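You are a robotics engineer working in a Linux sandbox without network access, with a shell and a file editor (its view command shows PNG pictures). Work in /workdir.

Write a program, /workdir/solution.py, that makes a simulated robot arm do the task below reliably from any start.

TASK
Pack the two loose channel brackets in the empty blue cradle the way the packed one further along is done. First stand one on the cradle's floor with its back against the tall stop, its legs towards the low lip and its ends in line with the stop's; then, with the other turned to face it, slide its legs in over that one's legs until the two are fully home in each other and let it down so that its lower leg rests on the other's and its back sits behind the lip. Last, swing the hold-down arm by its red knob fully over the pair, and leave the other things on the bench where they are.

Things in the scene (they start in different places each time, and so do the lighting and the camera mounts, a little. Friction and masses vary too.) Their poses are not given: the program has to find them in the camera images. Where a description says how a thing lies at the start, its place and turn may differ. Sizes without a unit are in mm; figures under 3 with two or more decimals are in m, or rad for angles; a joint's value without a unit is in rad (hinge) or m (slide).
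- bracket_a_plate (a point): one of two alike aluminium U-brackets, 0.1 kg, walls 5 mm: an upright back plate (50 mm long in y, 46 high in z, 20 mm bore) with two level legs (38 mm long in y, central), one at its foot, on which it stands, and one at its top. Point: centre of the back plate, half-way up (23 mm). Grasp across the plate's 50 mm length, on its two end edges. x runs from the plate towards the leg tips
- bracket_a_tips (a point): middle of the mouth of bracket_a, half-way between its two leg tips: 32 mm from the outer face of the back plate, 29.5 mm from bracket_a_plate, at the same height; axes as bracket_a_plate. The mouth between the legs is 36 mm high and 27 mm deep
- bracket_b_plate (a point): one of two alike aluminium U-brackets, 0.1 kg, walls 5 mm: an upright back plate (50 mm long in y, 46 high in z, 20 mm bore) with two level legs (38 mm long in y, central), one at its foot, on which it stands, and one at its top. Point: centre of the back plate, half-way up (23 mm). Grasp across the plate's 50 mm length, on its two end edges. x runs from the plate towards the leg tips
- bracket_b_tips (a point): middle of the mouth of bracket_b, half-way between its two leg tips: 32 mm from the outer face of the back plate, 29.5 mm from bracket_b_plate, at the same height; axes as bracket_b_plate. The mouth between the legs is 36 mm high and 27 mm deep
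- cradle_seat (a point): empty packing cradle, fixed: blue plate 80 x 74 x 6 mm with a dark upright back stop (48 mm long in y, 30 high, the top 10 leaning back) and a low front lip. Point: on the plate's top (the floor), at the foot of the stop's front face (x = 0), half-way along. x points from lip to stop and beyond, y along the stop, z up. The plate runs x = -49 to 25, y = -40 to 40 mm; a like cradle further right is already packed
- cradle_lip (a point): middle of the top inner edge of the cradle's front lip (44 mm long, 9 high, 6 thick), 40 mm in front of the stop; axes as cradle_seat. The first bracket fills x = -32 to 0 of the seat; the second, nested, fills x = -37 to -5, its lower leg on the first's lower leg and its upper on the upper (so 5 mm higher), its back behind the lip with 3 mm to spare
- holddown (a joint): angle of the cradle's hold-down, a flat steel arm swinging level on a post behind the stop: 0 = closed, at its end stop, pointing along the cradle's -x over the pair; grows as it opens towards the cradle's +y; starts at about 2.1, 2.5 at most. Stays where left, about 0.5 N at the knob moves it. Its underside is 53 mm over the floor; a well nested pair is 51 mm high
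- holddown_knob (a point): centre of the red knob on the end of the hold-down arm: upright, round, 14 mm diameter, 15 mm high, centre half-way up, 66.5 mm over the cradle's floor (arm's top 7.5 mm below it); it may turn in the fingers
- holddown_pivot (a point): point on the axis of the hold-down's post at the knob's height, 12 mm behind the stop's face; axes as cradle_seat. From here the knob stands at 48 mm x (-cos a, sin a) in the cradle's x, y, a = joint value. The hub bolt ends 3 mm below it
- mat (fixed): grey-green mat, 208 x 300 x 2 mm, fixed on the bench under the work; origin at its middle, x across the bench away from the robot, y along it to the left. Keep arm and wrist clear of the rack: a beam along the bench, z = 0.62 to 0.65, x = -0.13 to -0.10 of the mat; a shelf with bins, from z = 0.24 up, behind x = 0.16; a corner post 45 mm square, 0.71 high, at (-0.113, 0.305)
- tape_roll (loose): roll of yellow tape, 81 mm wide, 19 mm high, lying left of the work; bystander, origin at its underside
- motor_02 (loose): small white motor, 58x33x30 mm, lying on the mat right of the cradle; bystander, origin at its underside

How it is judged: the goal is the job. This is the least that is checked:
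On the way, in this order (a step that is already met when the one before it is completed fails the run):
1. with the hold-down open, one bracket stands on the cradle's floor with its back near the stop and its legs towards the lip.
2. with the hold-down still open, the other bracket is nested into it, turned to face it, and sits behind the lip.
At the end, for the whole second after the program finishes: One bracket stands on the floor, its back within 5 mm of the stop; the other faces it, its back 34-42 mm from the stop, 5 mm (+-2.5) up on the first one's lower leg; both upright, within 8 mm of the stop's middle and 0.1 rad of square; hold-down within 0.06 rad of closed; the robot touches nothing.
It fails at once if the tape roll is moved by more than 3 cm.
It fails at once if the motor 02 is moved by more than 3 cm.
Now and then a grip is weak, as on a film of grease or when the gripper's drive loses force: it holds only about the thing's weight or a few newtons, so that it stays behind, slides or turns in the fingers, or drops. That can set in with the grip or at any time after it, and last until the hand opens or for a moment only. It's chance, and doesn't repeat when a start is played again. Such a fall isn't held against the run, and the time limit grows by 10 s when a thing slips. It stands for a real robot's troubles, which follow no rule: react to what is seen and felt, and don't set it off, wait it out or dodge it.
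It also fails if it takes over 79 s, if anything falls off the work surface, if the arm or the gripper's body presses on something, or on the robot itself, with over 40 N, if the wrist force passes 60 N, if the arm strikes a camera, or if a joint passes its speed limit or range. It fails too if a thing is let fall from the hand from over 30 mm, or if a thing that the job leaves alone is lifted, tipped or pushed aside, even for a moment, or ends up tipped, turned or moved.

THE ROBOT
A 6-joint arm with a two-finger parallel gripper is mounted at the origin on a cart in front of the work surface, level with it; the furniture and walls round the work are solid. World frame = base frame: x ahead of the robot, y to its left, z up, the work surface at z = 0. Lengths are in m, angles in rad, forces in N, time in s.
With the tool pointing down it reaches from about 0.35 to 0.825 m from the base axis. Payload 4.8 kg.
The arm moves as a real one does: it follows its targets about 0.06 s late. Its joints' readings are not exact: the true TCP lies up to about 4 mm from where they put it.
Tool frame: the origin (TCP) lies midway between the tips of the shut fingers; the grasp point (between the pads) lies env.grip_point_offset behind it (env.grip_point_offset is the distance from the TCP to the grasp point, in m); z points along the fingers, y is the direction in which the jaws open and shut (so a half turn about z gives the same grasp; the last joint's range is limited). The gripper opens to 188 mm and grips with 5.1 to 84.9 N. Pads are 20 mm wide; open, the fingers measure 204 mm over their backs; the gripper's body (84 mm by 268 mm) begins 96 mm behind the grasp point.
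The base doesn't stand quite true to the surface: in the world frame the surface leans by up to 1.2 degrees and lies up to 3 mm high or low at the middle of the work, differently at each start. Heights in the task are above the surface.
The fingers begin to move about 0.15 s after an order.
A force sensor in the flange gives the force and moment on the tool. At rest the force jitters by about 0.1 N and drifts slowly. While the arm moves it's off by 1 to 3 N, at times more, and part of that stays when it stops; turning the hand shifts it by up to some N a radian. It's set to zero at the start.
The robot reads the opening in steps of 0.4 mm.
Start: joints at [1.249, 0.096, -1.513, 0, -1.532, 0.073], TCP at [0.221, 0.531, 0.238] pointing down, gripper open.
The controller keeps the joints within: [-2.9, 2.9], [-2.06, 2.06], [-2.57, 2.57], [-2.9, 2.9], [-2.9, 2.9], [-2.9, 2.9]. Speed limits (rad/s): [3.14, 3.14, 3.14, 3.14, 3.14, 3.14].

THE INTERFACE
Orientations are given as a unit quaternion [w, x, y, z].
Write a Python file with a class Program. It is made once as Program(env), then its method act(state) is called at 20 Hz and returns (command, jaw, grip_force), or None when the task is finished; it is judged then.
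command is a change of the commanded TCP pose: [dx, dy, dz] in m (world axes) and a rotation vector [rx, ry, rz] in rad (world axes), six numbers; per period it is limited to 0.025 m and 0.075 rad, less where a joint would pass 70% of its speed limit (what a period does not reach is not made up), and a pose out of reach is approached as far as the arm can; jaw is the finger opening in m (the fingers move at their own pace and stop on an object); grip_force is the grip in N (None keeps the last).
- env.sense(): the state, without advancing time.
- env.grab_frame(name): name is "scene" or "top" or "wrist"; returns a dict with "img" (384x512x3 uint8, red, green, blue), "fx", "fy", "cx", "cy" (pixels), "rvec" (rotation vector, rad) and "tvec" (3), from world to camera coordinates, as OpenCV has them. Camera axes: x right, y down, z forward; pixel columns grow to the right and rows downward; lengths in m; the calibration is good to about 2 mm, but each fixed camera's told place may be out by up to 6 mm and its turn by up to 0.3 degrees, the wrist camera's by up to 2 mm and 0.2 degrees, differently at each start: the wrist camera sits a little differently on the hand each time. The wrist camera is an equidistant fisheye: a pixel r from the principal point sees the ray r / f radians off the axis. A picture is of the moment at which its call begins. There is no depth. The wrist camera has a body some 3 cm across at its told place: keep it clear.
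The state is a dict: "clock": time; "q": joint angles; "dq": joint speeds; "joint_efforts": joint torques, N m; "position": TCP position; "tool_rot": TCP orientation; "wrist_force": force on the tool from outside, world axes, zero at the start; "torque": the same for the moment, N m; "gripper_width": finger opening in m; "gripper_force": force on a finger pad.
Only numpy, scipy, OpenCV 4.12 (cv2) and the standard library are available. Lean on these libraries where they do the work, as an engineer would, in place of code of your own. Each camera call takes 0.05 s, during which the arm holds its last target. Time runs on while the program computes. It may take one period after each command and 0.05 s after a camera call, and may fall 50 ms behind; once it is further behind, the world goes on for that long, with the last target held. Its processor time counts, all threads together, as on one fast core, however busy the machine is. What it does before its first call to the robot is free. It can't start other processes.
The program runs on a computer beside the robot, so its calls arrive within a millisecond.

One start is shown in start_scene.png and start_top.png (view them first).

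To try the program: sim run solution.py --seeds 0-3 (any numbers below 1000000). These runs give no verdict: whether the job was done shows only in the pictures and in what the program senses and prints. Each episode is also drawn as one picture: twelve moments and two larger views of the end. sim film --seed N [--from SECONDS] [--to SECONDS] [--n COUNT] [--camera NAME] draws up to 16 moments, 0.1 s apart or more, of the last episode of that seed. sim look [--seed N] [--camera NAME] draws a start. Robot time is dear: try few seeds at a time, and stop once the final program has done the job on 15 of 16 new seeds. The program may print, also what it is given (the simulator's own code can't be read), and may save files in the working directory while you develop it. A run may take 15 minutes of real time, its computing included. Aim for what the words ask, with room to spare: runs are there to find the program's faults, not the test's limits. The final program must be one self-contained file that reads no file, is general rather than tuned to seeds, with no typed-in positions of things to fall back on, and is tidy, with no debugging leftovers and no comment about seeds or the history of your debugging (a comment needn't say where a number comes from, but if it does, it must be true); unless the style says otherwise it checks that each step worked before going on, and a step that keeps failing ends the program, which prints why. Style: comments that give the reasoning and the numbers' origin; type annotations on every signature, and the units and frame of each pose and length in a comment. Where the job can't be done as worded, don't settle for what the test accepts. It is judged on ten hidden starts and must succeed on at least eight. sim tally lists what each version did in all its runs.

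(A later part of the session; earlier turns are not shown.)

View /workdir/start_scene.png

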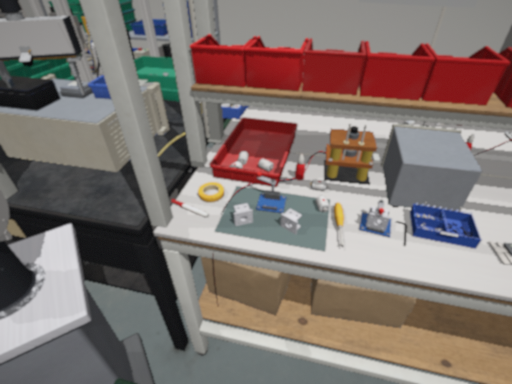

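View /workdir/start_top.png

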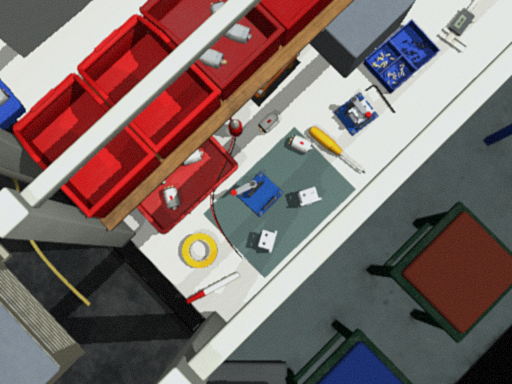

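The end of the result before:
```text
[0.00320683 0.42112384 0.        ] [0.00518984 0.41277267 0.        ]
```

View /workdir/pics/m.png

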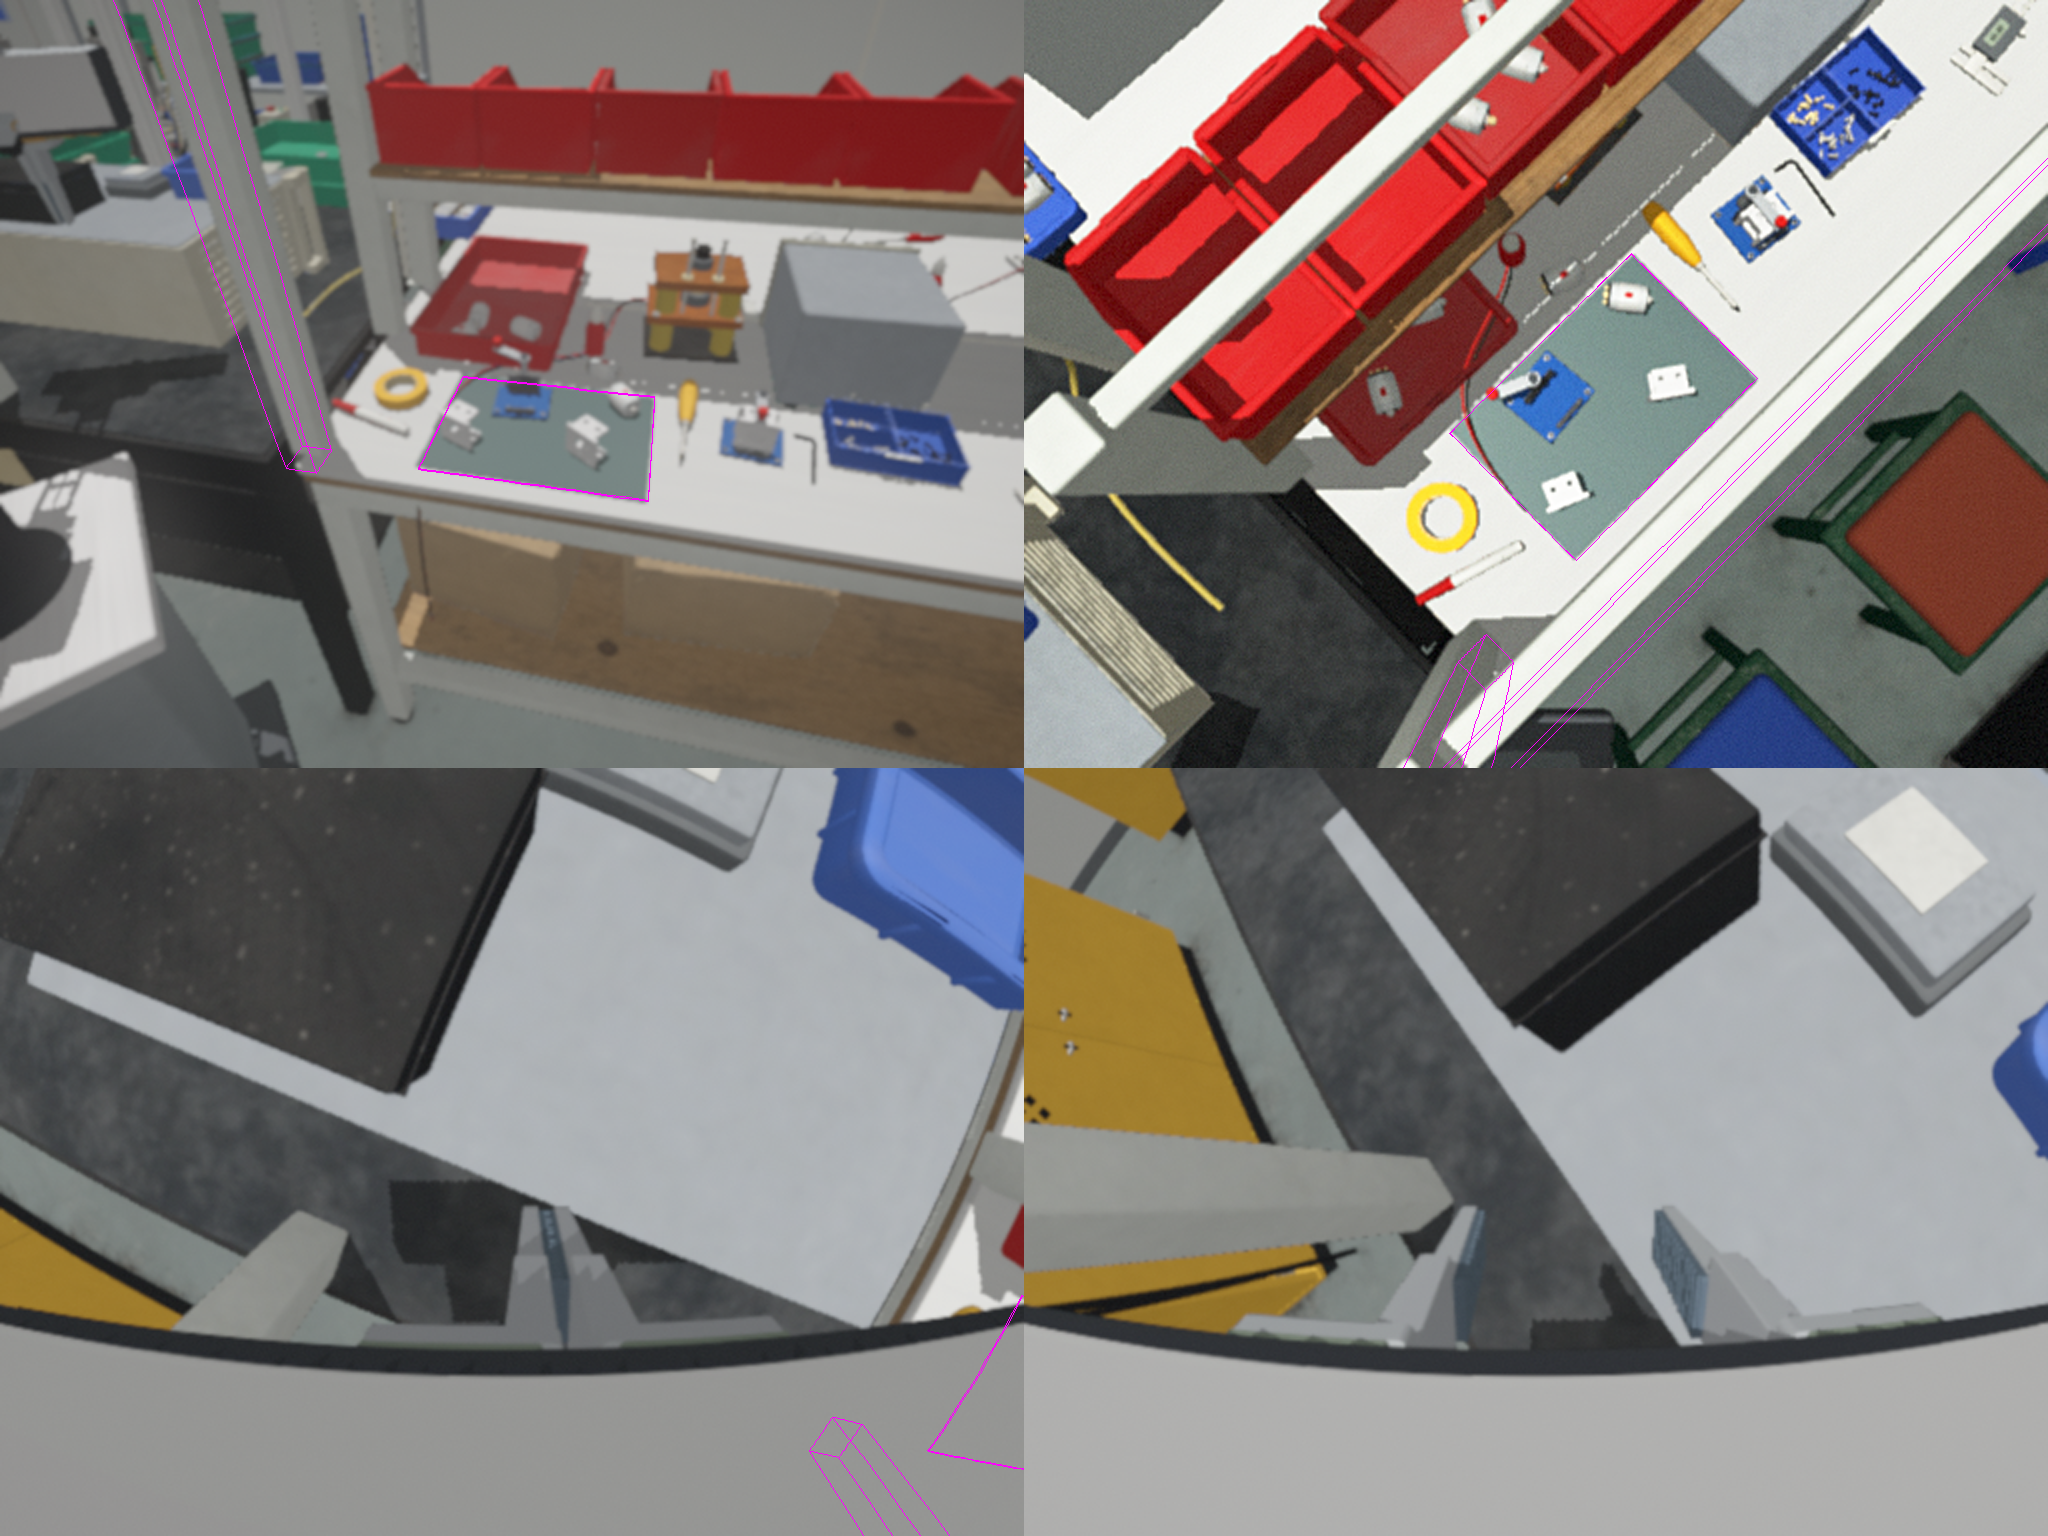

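```bash
cd /workdir; cat > dev/kin.py <<'E'
import numpy as np
from scipy.spatial.transform import Rotation as Ro
def toolR(yaw,lean):
    # camera side towards yaw, wrist leaning away from it
    return Ro.from_euler('ZYX',[yaw,-lean,np.pi])
def ik(p,R):
    M=R.as_matrix();z=M[:,2];W=p-.3692*z;a=np.arctan2(W[1],W[0]);y4=np.array([-np.sin(a),np.cos(a),0])
    for i in range(12):
        F=W+.0527*y4;r=np.hypot(F[0],F[1]);q1=np.arctan2(F[1],F[0])-np.arcsin(.0108/r);r=np.sqrt(r*r-.0108**2);h=F[2]-.2439;d=np.hypot(r,h)
        q2=np.arctan2(r,h)-np.arccos((.3863**2+d*d-.5367**2)/(2*.3863*d))
        E=Ro.from_euler('z',q1).apply([.3863*np.sin(q2),.0108,.2439+.3863*np.cos(q2)]);f=(F-E)/.5367
        y4=np.cross(f,z);y4/=np.linalg.norm(y4)
    return q1,q2,E,F,W
def bd(P,lo,hi):
    Q=Ro.from_euler('z',-45,degrees=True).apply(P-[.653,-.122,0]);return np.linalg.norm(Q-np.clip(Q,lo,hi),axis=1).min()
def clr(p,R):
    p=np.array(p);q1,q2,E,F,W=ik(p,R);L=np.linspace(E,F,60);T=np.linspace(W,p,30)
    B=p+R.apply(np.stack(np.meshgrid([-.042,0,.042],np.linspace(-.134,.134,15),[-.107,-.15,-.19]),-1).reshape(-1,3))
    post=([-.1355,.2825,0],[-.0905,.3275,.71]);beam=([-.13,-2,.62],[-.1,.3,.65])
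    return np.round([q1,bd(L,*post),bd(np.r_[L,T],*beam),bd(T,*post),bd(B,*post)],3)
if __name__=='__main__':
    for p,y,l in [([.45,-.33,.13],-.65,0),([.6,-.22,.12],.785,.4),([.6,-.13,.12],.785,.55),([.665,-.07,.1],.785,.55),([.665,-.07,.04],.785,.55),([.665,-.07,.04],.785,0),([.54,-.08,.09],.785,.55),([.67,-.2,.09],.785,0),([.67,-.2,.09],.785,.55)]:print(p,y,l,clr(p,toolR(y,l)))
E
python3 dev/kin.py
cat > dev/probe2.py <<'E'
import numpy as np, cv2, pickle, time
from scipy.spatial.transform import Rotation as Ro
def rot(q): return Ro.from_quat(q,scalar_first=True)
def toolR(yaw,lean): return Ro.from_euler('ZYX',[yaw,-lean,np.pi])
class Program:
    def __init__(s, env):
        s.env=env; s.g=s.run(); s.log=[]; s.fr=[]
    def act(s, st):
        s.st=st; s.log.append(st)
        return next(s.g,None)
    def path(s,fn,T):
        n=int(T*20)
        for i in range(1,n+1):
            u=i/n; p,R=fn(u*u*(3-2*u))
            c=np.r_[p-s.p,(R*s.R.inv()).as_rotvec()]; s.p,s.R=p,R
            yield c,.075,20
        for i in range(6): yield np.zeros(6),.075,20
        print(s.st['clock'],s.p.round(4),s.st['position'].round(4),s.st['q'].round(3),s.st['wrist_force'].round(2))
        s.fr.append((s.st,{n:s.env.grab_frame(n) for n in ['wrist','scene','top']}))
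        pickle.dump((s.log,s.fr),open('/workdir/data/p2_%d.pkl'%(s.log[0]['q'][0]*1e5),'wb'))
    def mv(s,p,R,T):
        p0,R0=s.p,s.R; rv=(R*R0.inv()).as_rotvec()
        yield from s.path(lambda u:(p0+(np.array(p)-p0)*u,Ro.from_rotvec(rv*u)*R0),T)
    def run(s):
        for i in range(6): yield np.zeros(6),.075,20
        s.p=s.st['position'].copy(); s.R=rot(s.st['tool_rot'])
        pol=lambda a,r=.19:(np.array([r*np.cos(a),r*np.sin(a),.235]),toolR(a,0))
        yield from s.mv(*pol(1.0),2)
        yield from s.path(lambda u:pol(1-1.65*u),2)
        yield from s.mv([.45,-.33,.13],toolR(-.65,0),1.5)
        yield from s.mv([.6,-.22,.12],toolR(.785,.4),2)
        yield from s.mv([.6,-.13,.12],toolR(.785,.55),1)
        yield from s.mv([.655,-.08,.1],toolR(.785,.6),1)
        yield from s.mv([.54,-.09,.09],toolR(.785,.6),1)
        yield from s.mv([.66,-.2,.09],toolR(.785,.55),1)
        yield from s.mv([.64,-.23,.09],toolR(.785,0),1)
E
sim run dev/probe2.py --seeds 0 --film
```

```text
[0.45, -0.33, 0.13] -0.65 0 [-0.558  0.163  0.162  0.325  0.228]
[0.6, -0.22, 0.12] 0.785 0.4 [-0.51   0.148  0.15   0.314  0.18 ]
[0.6, -0.13, 0.12] 0.785 0.55 [-0.459  0.131  0.154  0.251  0.117]
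[0.665, -0.07, 0.1] 0.785 0.55 [-0.313  0.082  0.124  0.254  0.12 ]
[0.665, -0.07, 0.04] 0.785 0.55 [-0.315  0.083  0.142  0.254  0.12 ]
[0.665, -0.07, 0.04] 0.785 0 [-0.042  0.     0.088  0.288  0.152]
[0.54, -0.08, 0.09] 0.785 0.55 [-0.42   0.119  0.177  0.173  0.039]
[0.67, -0.2, 0.09] 0.785 0 [-0.23   0.053  0.09   0.353  0.216]
[0.67, -0.2, 0.09] 0.785 0.55 [-0.51   0.148  0.164  0.35   0.216]
seed 0: ran (18.15 s)
  peaks (forces smoothed over 0.04 s; joint_speed as a share of its limit): {'wrist_N': 3.29, 'joint_speed': 0.4}
  printed:
    2.6 [0.1027 0.1599 0.235 ] [0.1042 0.1598 0.2394] [ 1.223 -1.014 -2.282 -0.005 -1.87   0.221] [ 0.86  0.03 -0.49]
    5.05 [ 0.1513 -0.115   0.235 ] [ 0.1532 -0.1155  0.2383] [-0.415 -1.008 -2.282 -0.006 -1.867  0.237] [ 4.19 -8.61 -0.37]
    7.0 [ 0.45 -0.33  0.13] [ 0.452  -0.3283  0.1314] [-0.549  0.094 -1.718 -0.006 -1.331  0.099] [ 3.81 -8.16 -0.38]
    9.45 [ 0.6  -0.22  0.12] [ 0.6008 -0.2198  0.1243] [-0.509  0.203 -1.627  0.411 -1.221 -1.419] [ 1.62 -1.    2.18]
    10.9 [ 0.6  -0.13  0.12] [ 0.6021 -0.1294  0.1239] [-0.457  0.08  -1.801  0.579 -1.132 -1.459] [ 1.8  -1.27  3.73]
    12.35 [ 0.655 -0.08   0.1  ] [ 0.6571 -0.0788  0.1037] [-0.362  0.165 -1.763  0.642 -1.036 -1.433] [ 1.23 -1.33  3.29]
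    13.8 [ 0.54 -0.09  0.09] [ 0.5424 -0.0895  0.0941] [-0.474 -0.073 -2.028  0.658 -1.076 -1.547] [ 1.47 -1.53  3.47]
    15.25 [ 0.66 -0.2   0.09] [ 0.6602 -0.1976  0.0939] [-0.517  0.323 -1.579  0.589 -1.151 -1.524] [ 1.76 -0.6   3.52]
    16.7 [ 0.64 -0.23  0.09] [ 0.6414 -0.2294  0.0936] [-0.283  0.423 -1.398  0.002 -1.316 -1.066] [ 2.06 -0.19 -0.61]
seed 0 drawn, picture: /workdir/pics/film_5_0.png
1 run
```

```bash
cd /workdir; python3 - <<'E'
import pickle,glob,cv2,numpy as np
log,fr=pickle.load(open(glob.glob('data/p2_*')[0],'rb'))
up=lambda k,n:cv2.resize(fr[k][1][n]['img'][...,::-1],None,fx=2,fy=2,interpolation=cv2.INTER_CUBIC)
cv2.imwrite('pics/m.png',np.vstack([np.hstack([up(k,'wrist')[:620],up(k+1,'wrist')[:620]]) for k in (3,5,7)]))
cv2.imwrite('pics/o.png',np.vstack([np.hstack([up(k,'scene'),up(k,'top')]) for k in (5,8)]))
for s in log[:8]: print(s['position'])
E
```

View /workdir/pics/m.png

View /workdir/pics/o.png

```text
[0.21914181 0.53022181 0.23458865]
[0.2191156  0.53022987 0.23459711]
[0.21913421 0.53022053 0.23460689]
[0.21911698 0.53023056 0.23461486]
[0.21913999 0.53022379 0.23462787]
[0.2191168  0.5302292  0.23462701]
[0.21913448 0.53022007 0.23462581]
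[0.21911198 0.53021406 0.23465932]
```

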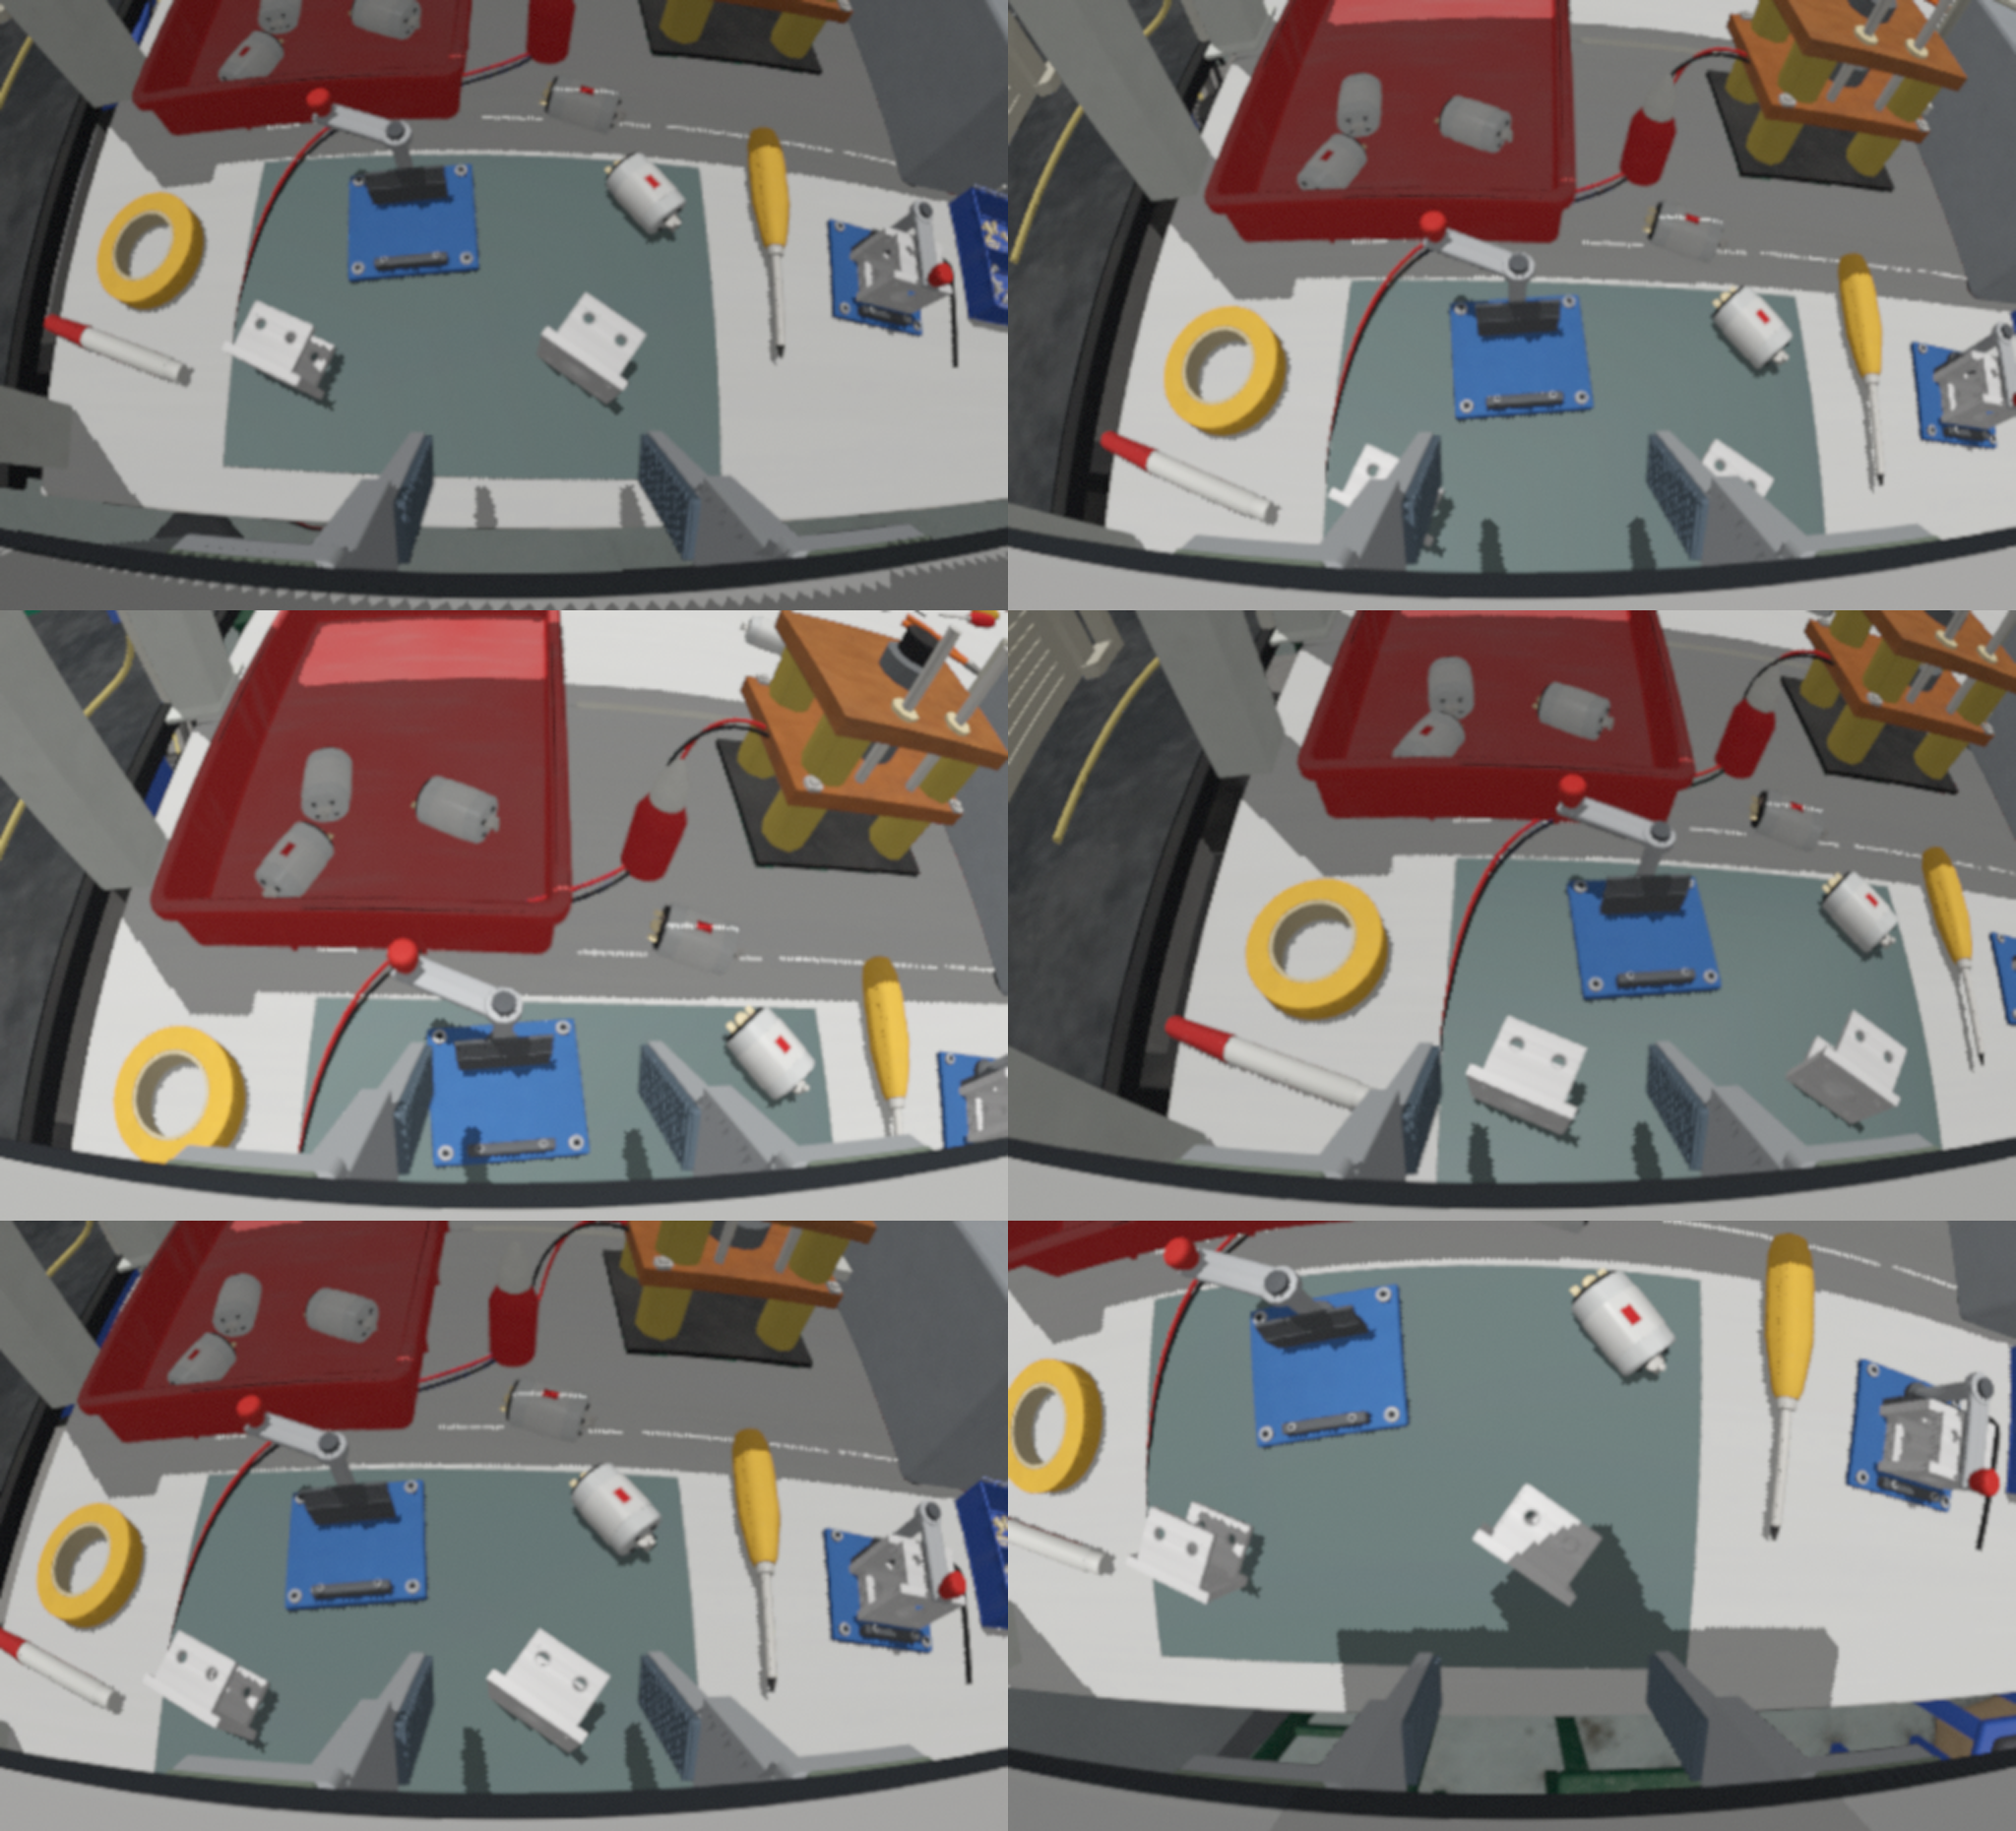

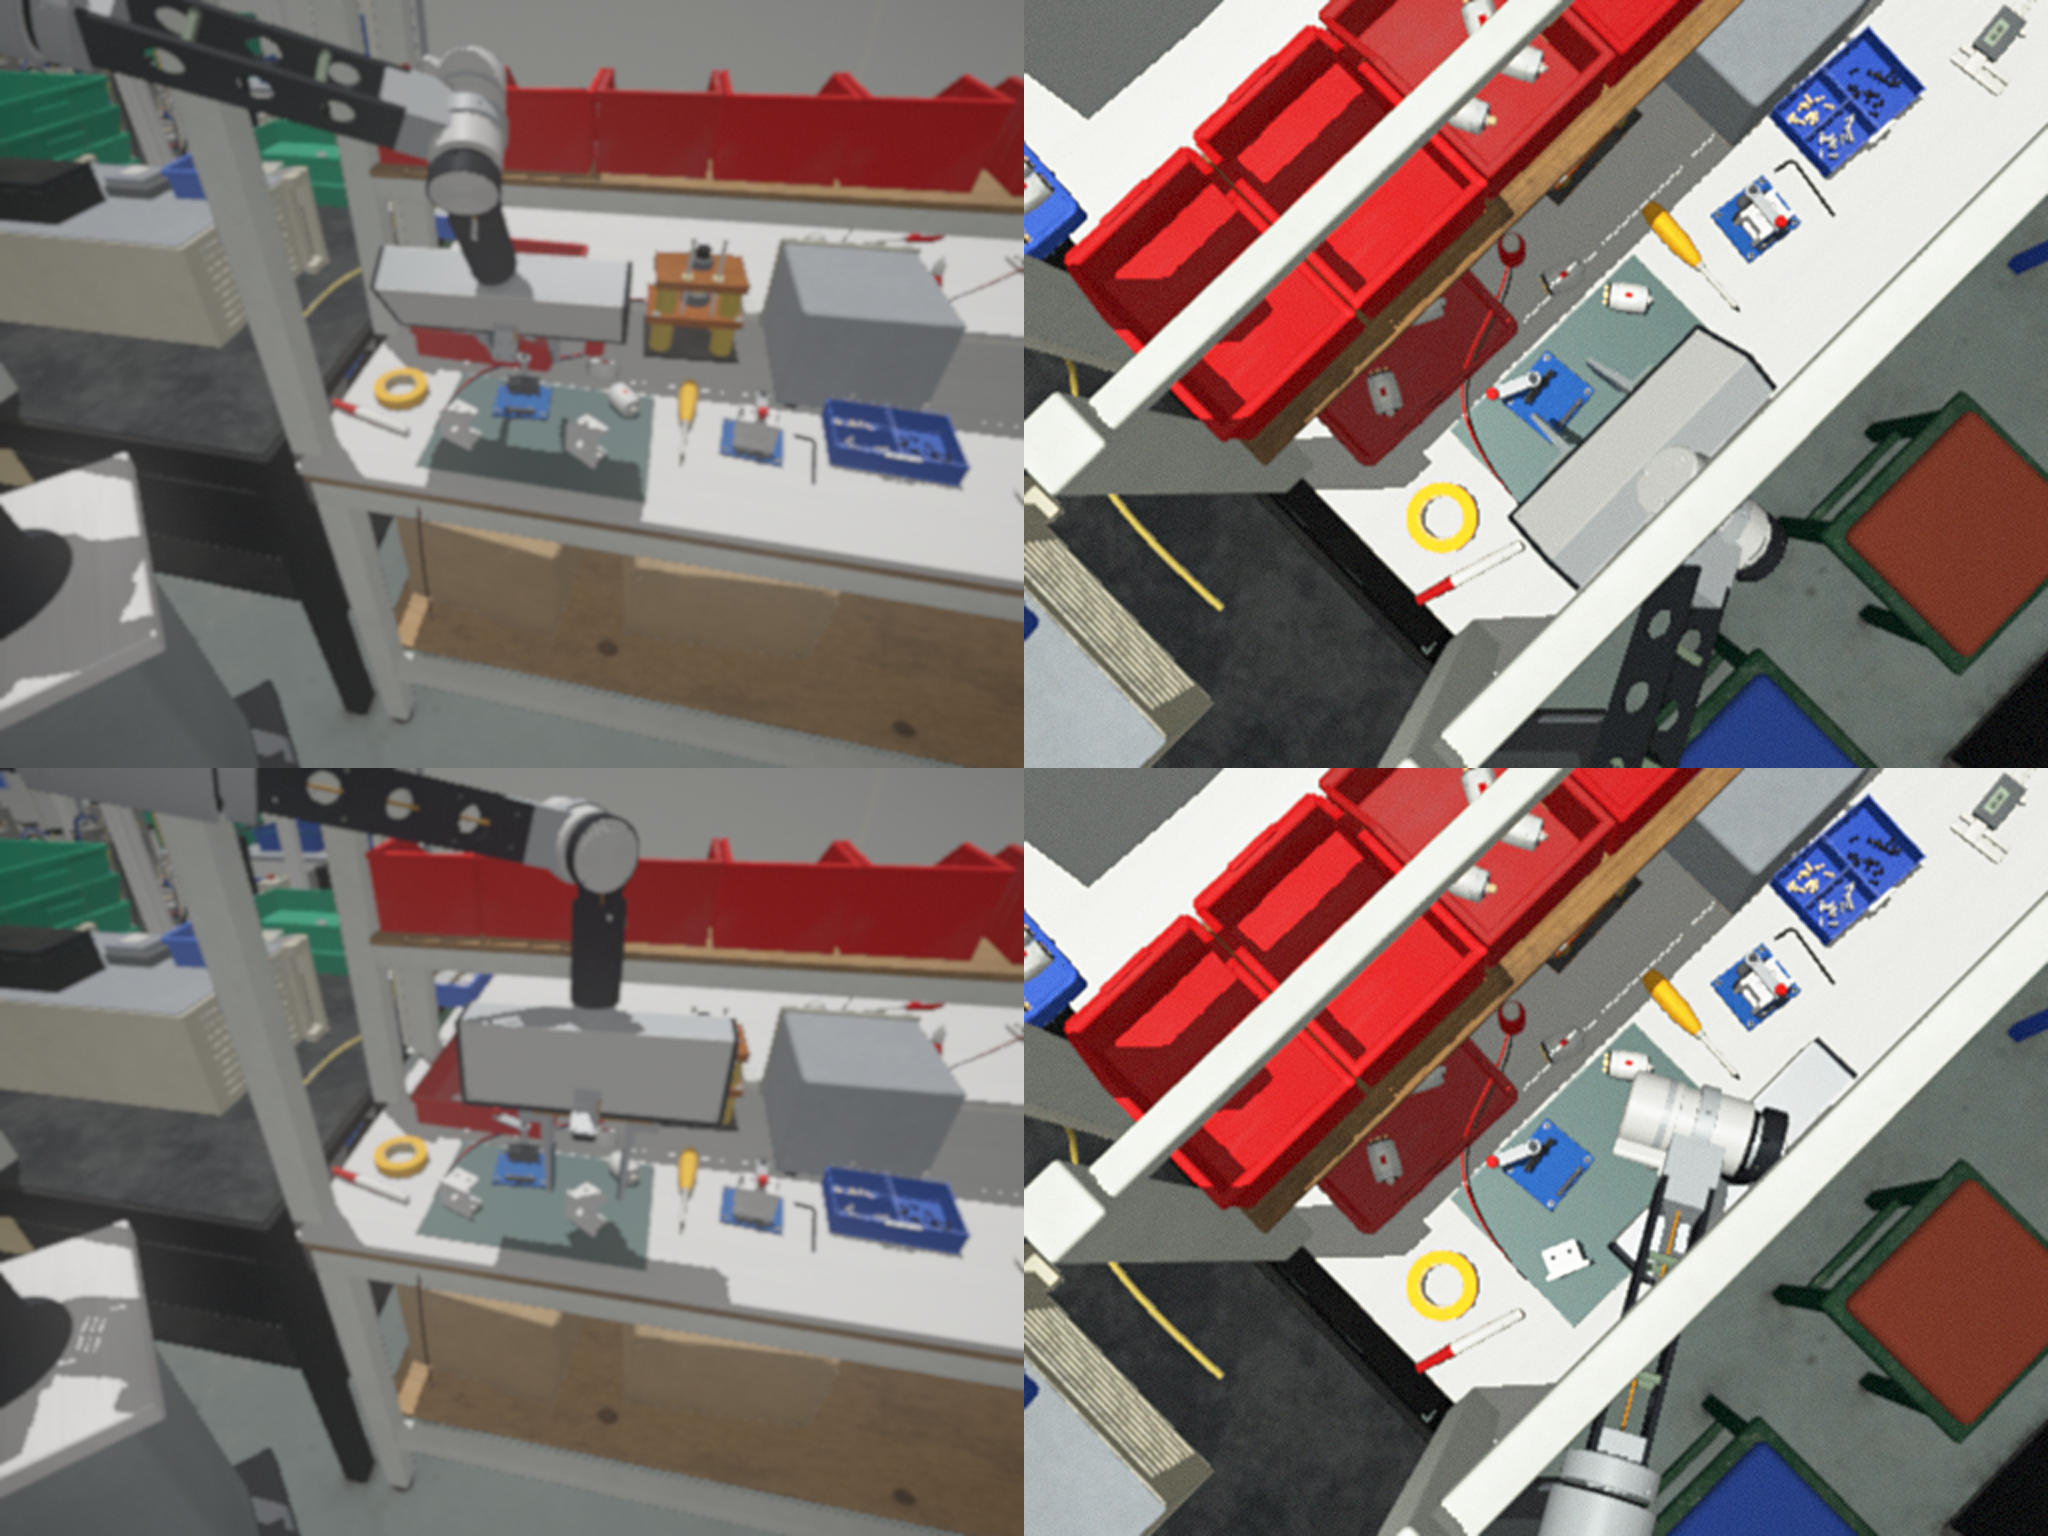

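```bash
cd /workdir; mv data/p2_*.pkl data/arm0.pkl; python3 - <<'E'
import pickle,glob,cv2,numpy as np
log,fr=pickle.load(open('data/arm0.pkl','rb'))
c=lambda k,x,y:cv2.resize(fr[k][1]['wrist']['img'][y:y+128,x:x+128,::-1],None,fx=5,fy=5,interpolation=cv2.INTER_CUBIC)
cv2.imwrite('pics/m.png',np.vstack([np.hstack([c(5,185,162),c(6,250,78),c(8,78,0)]),np.hstack([c(6,205,175),c(6,370,170),c(8,384,45)])]))
s=open('dev/probe2.py').read()
a=s.index("        yield from s.mv([.6,-.22,.12]")
s=s[:a]+"""        M=lambda x,y,z:[.653+.707*(x-y),-.122+.707*(x+y),z]
        yield from s.mv(M(-.09,-.10,.12),toolR(.785,.25),1.7)
        yield from s.mv(M(-.09,.03,.12),toolR(.785,.35),1)
"""
s=s.replace(".075,20",".13,20").replace("        print(","        #print(")
open('dev/probe3.py','w').write(s)
E
sim run dev/probe3.py --seeds 1-8 | grep -v drawn; python3 - <<'E'
import pickle,glob,cv2,numpy as np
I=[pickle.load(open(f,'rb'))[1][-1][1]['wrist']['img'][:300,:,::-1] for f in sorted(glob.glob('data/p2_*'))]
I+=[I[0]*0]*(9-len(I))
cv2.imwrite('pics/o.png',cv2.resize(np.vstack([np.hstack(I[i:i+3]) for i in (0,3,6)]),None,fx=1.3,fy=1.3))
E
```

View /workdir/pics/m.png

View /workdir/pics/o.png

```text
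seed 1: ran (12.05 s)
  peaks (forces smoothed over 0.04 s; joint_speed as a share of its limit): {'wrist_N': 3.07, 'joint_speed': 0.4}
seed 2: ran (12.05 s)
  peaks (forces smoothed over 0.04 s; joint_speed as a share of its limit): {'wrist_N': 2.42, 'joint_speed': 0.4}
seed 3: ran (12.05 s)
  peaks (forces smoothed over 0.04 s; joint_speed as a share of its limit): {'wrist_N': 2.98, 'joint_speed': 0.4}
seed 4: ran (12.05 s)
  peaks (forces smoothed over 0.04 s; joint_speed as a share of its limit): {'wrist_N': 2.29, 'joint_speed': 0.4}
seed 5: ran (12.05 s)
  peaks (forces smoothed over 0.04 s; joint_speed as a share of its limit): {'wrist_N': 2.5, 'joint_speed': 0.4}
seed 6: ran (12.05 s)
  peaks (forces smoothed over 0.04 s; joint_speed as a share of its limit): {'wrist_N': 2.79, 'joint_speed': 0.4}
seed 7: ran (12.05 s)
  peaks (forces smoothed over 0.04 s; joint_speed as a share of its limit): {'wrist_N': 2.51, 'joint_speed': 0.4}
seed 8: ran (12.05 s)
  peaks (forces smoothed over 0.04 s; joint_speed as a share of its limit): {'wrist_N': 2.91, 'joint_speed': 0.4}
8 run
```

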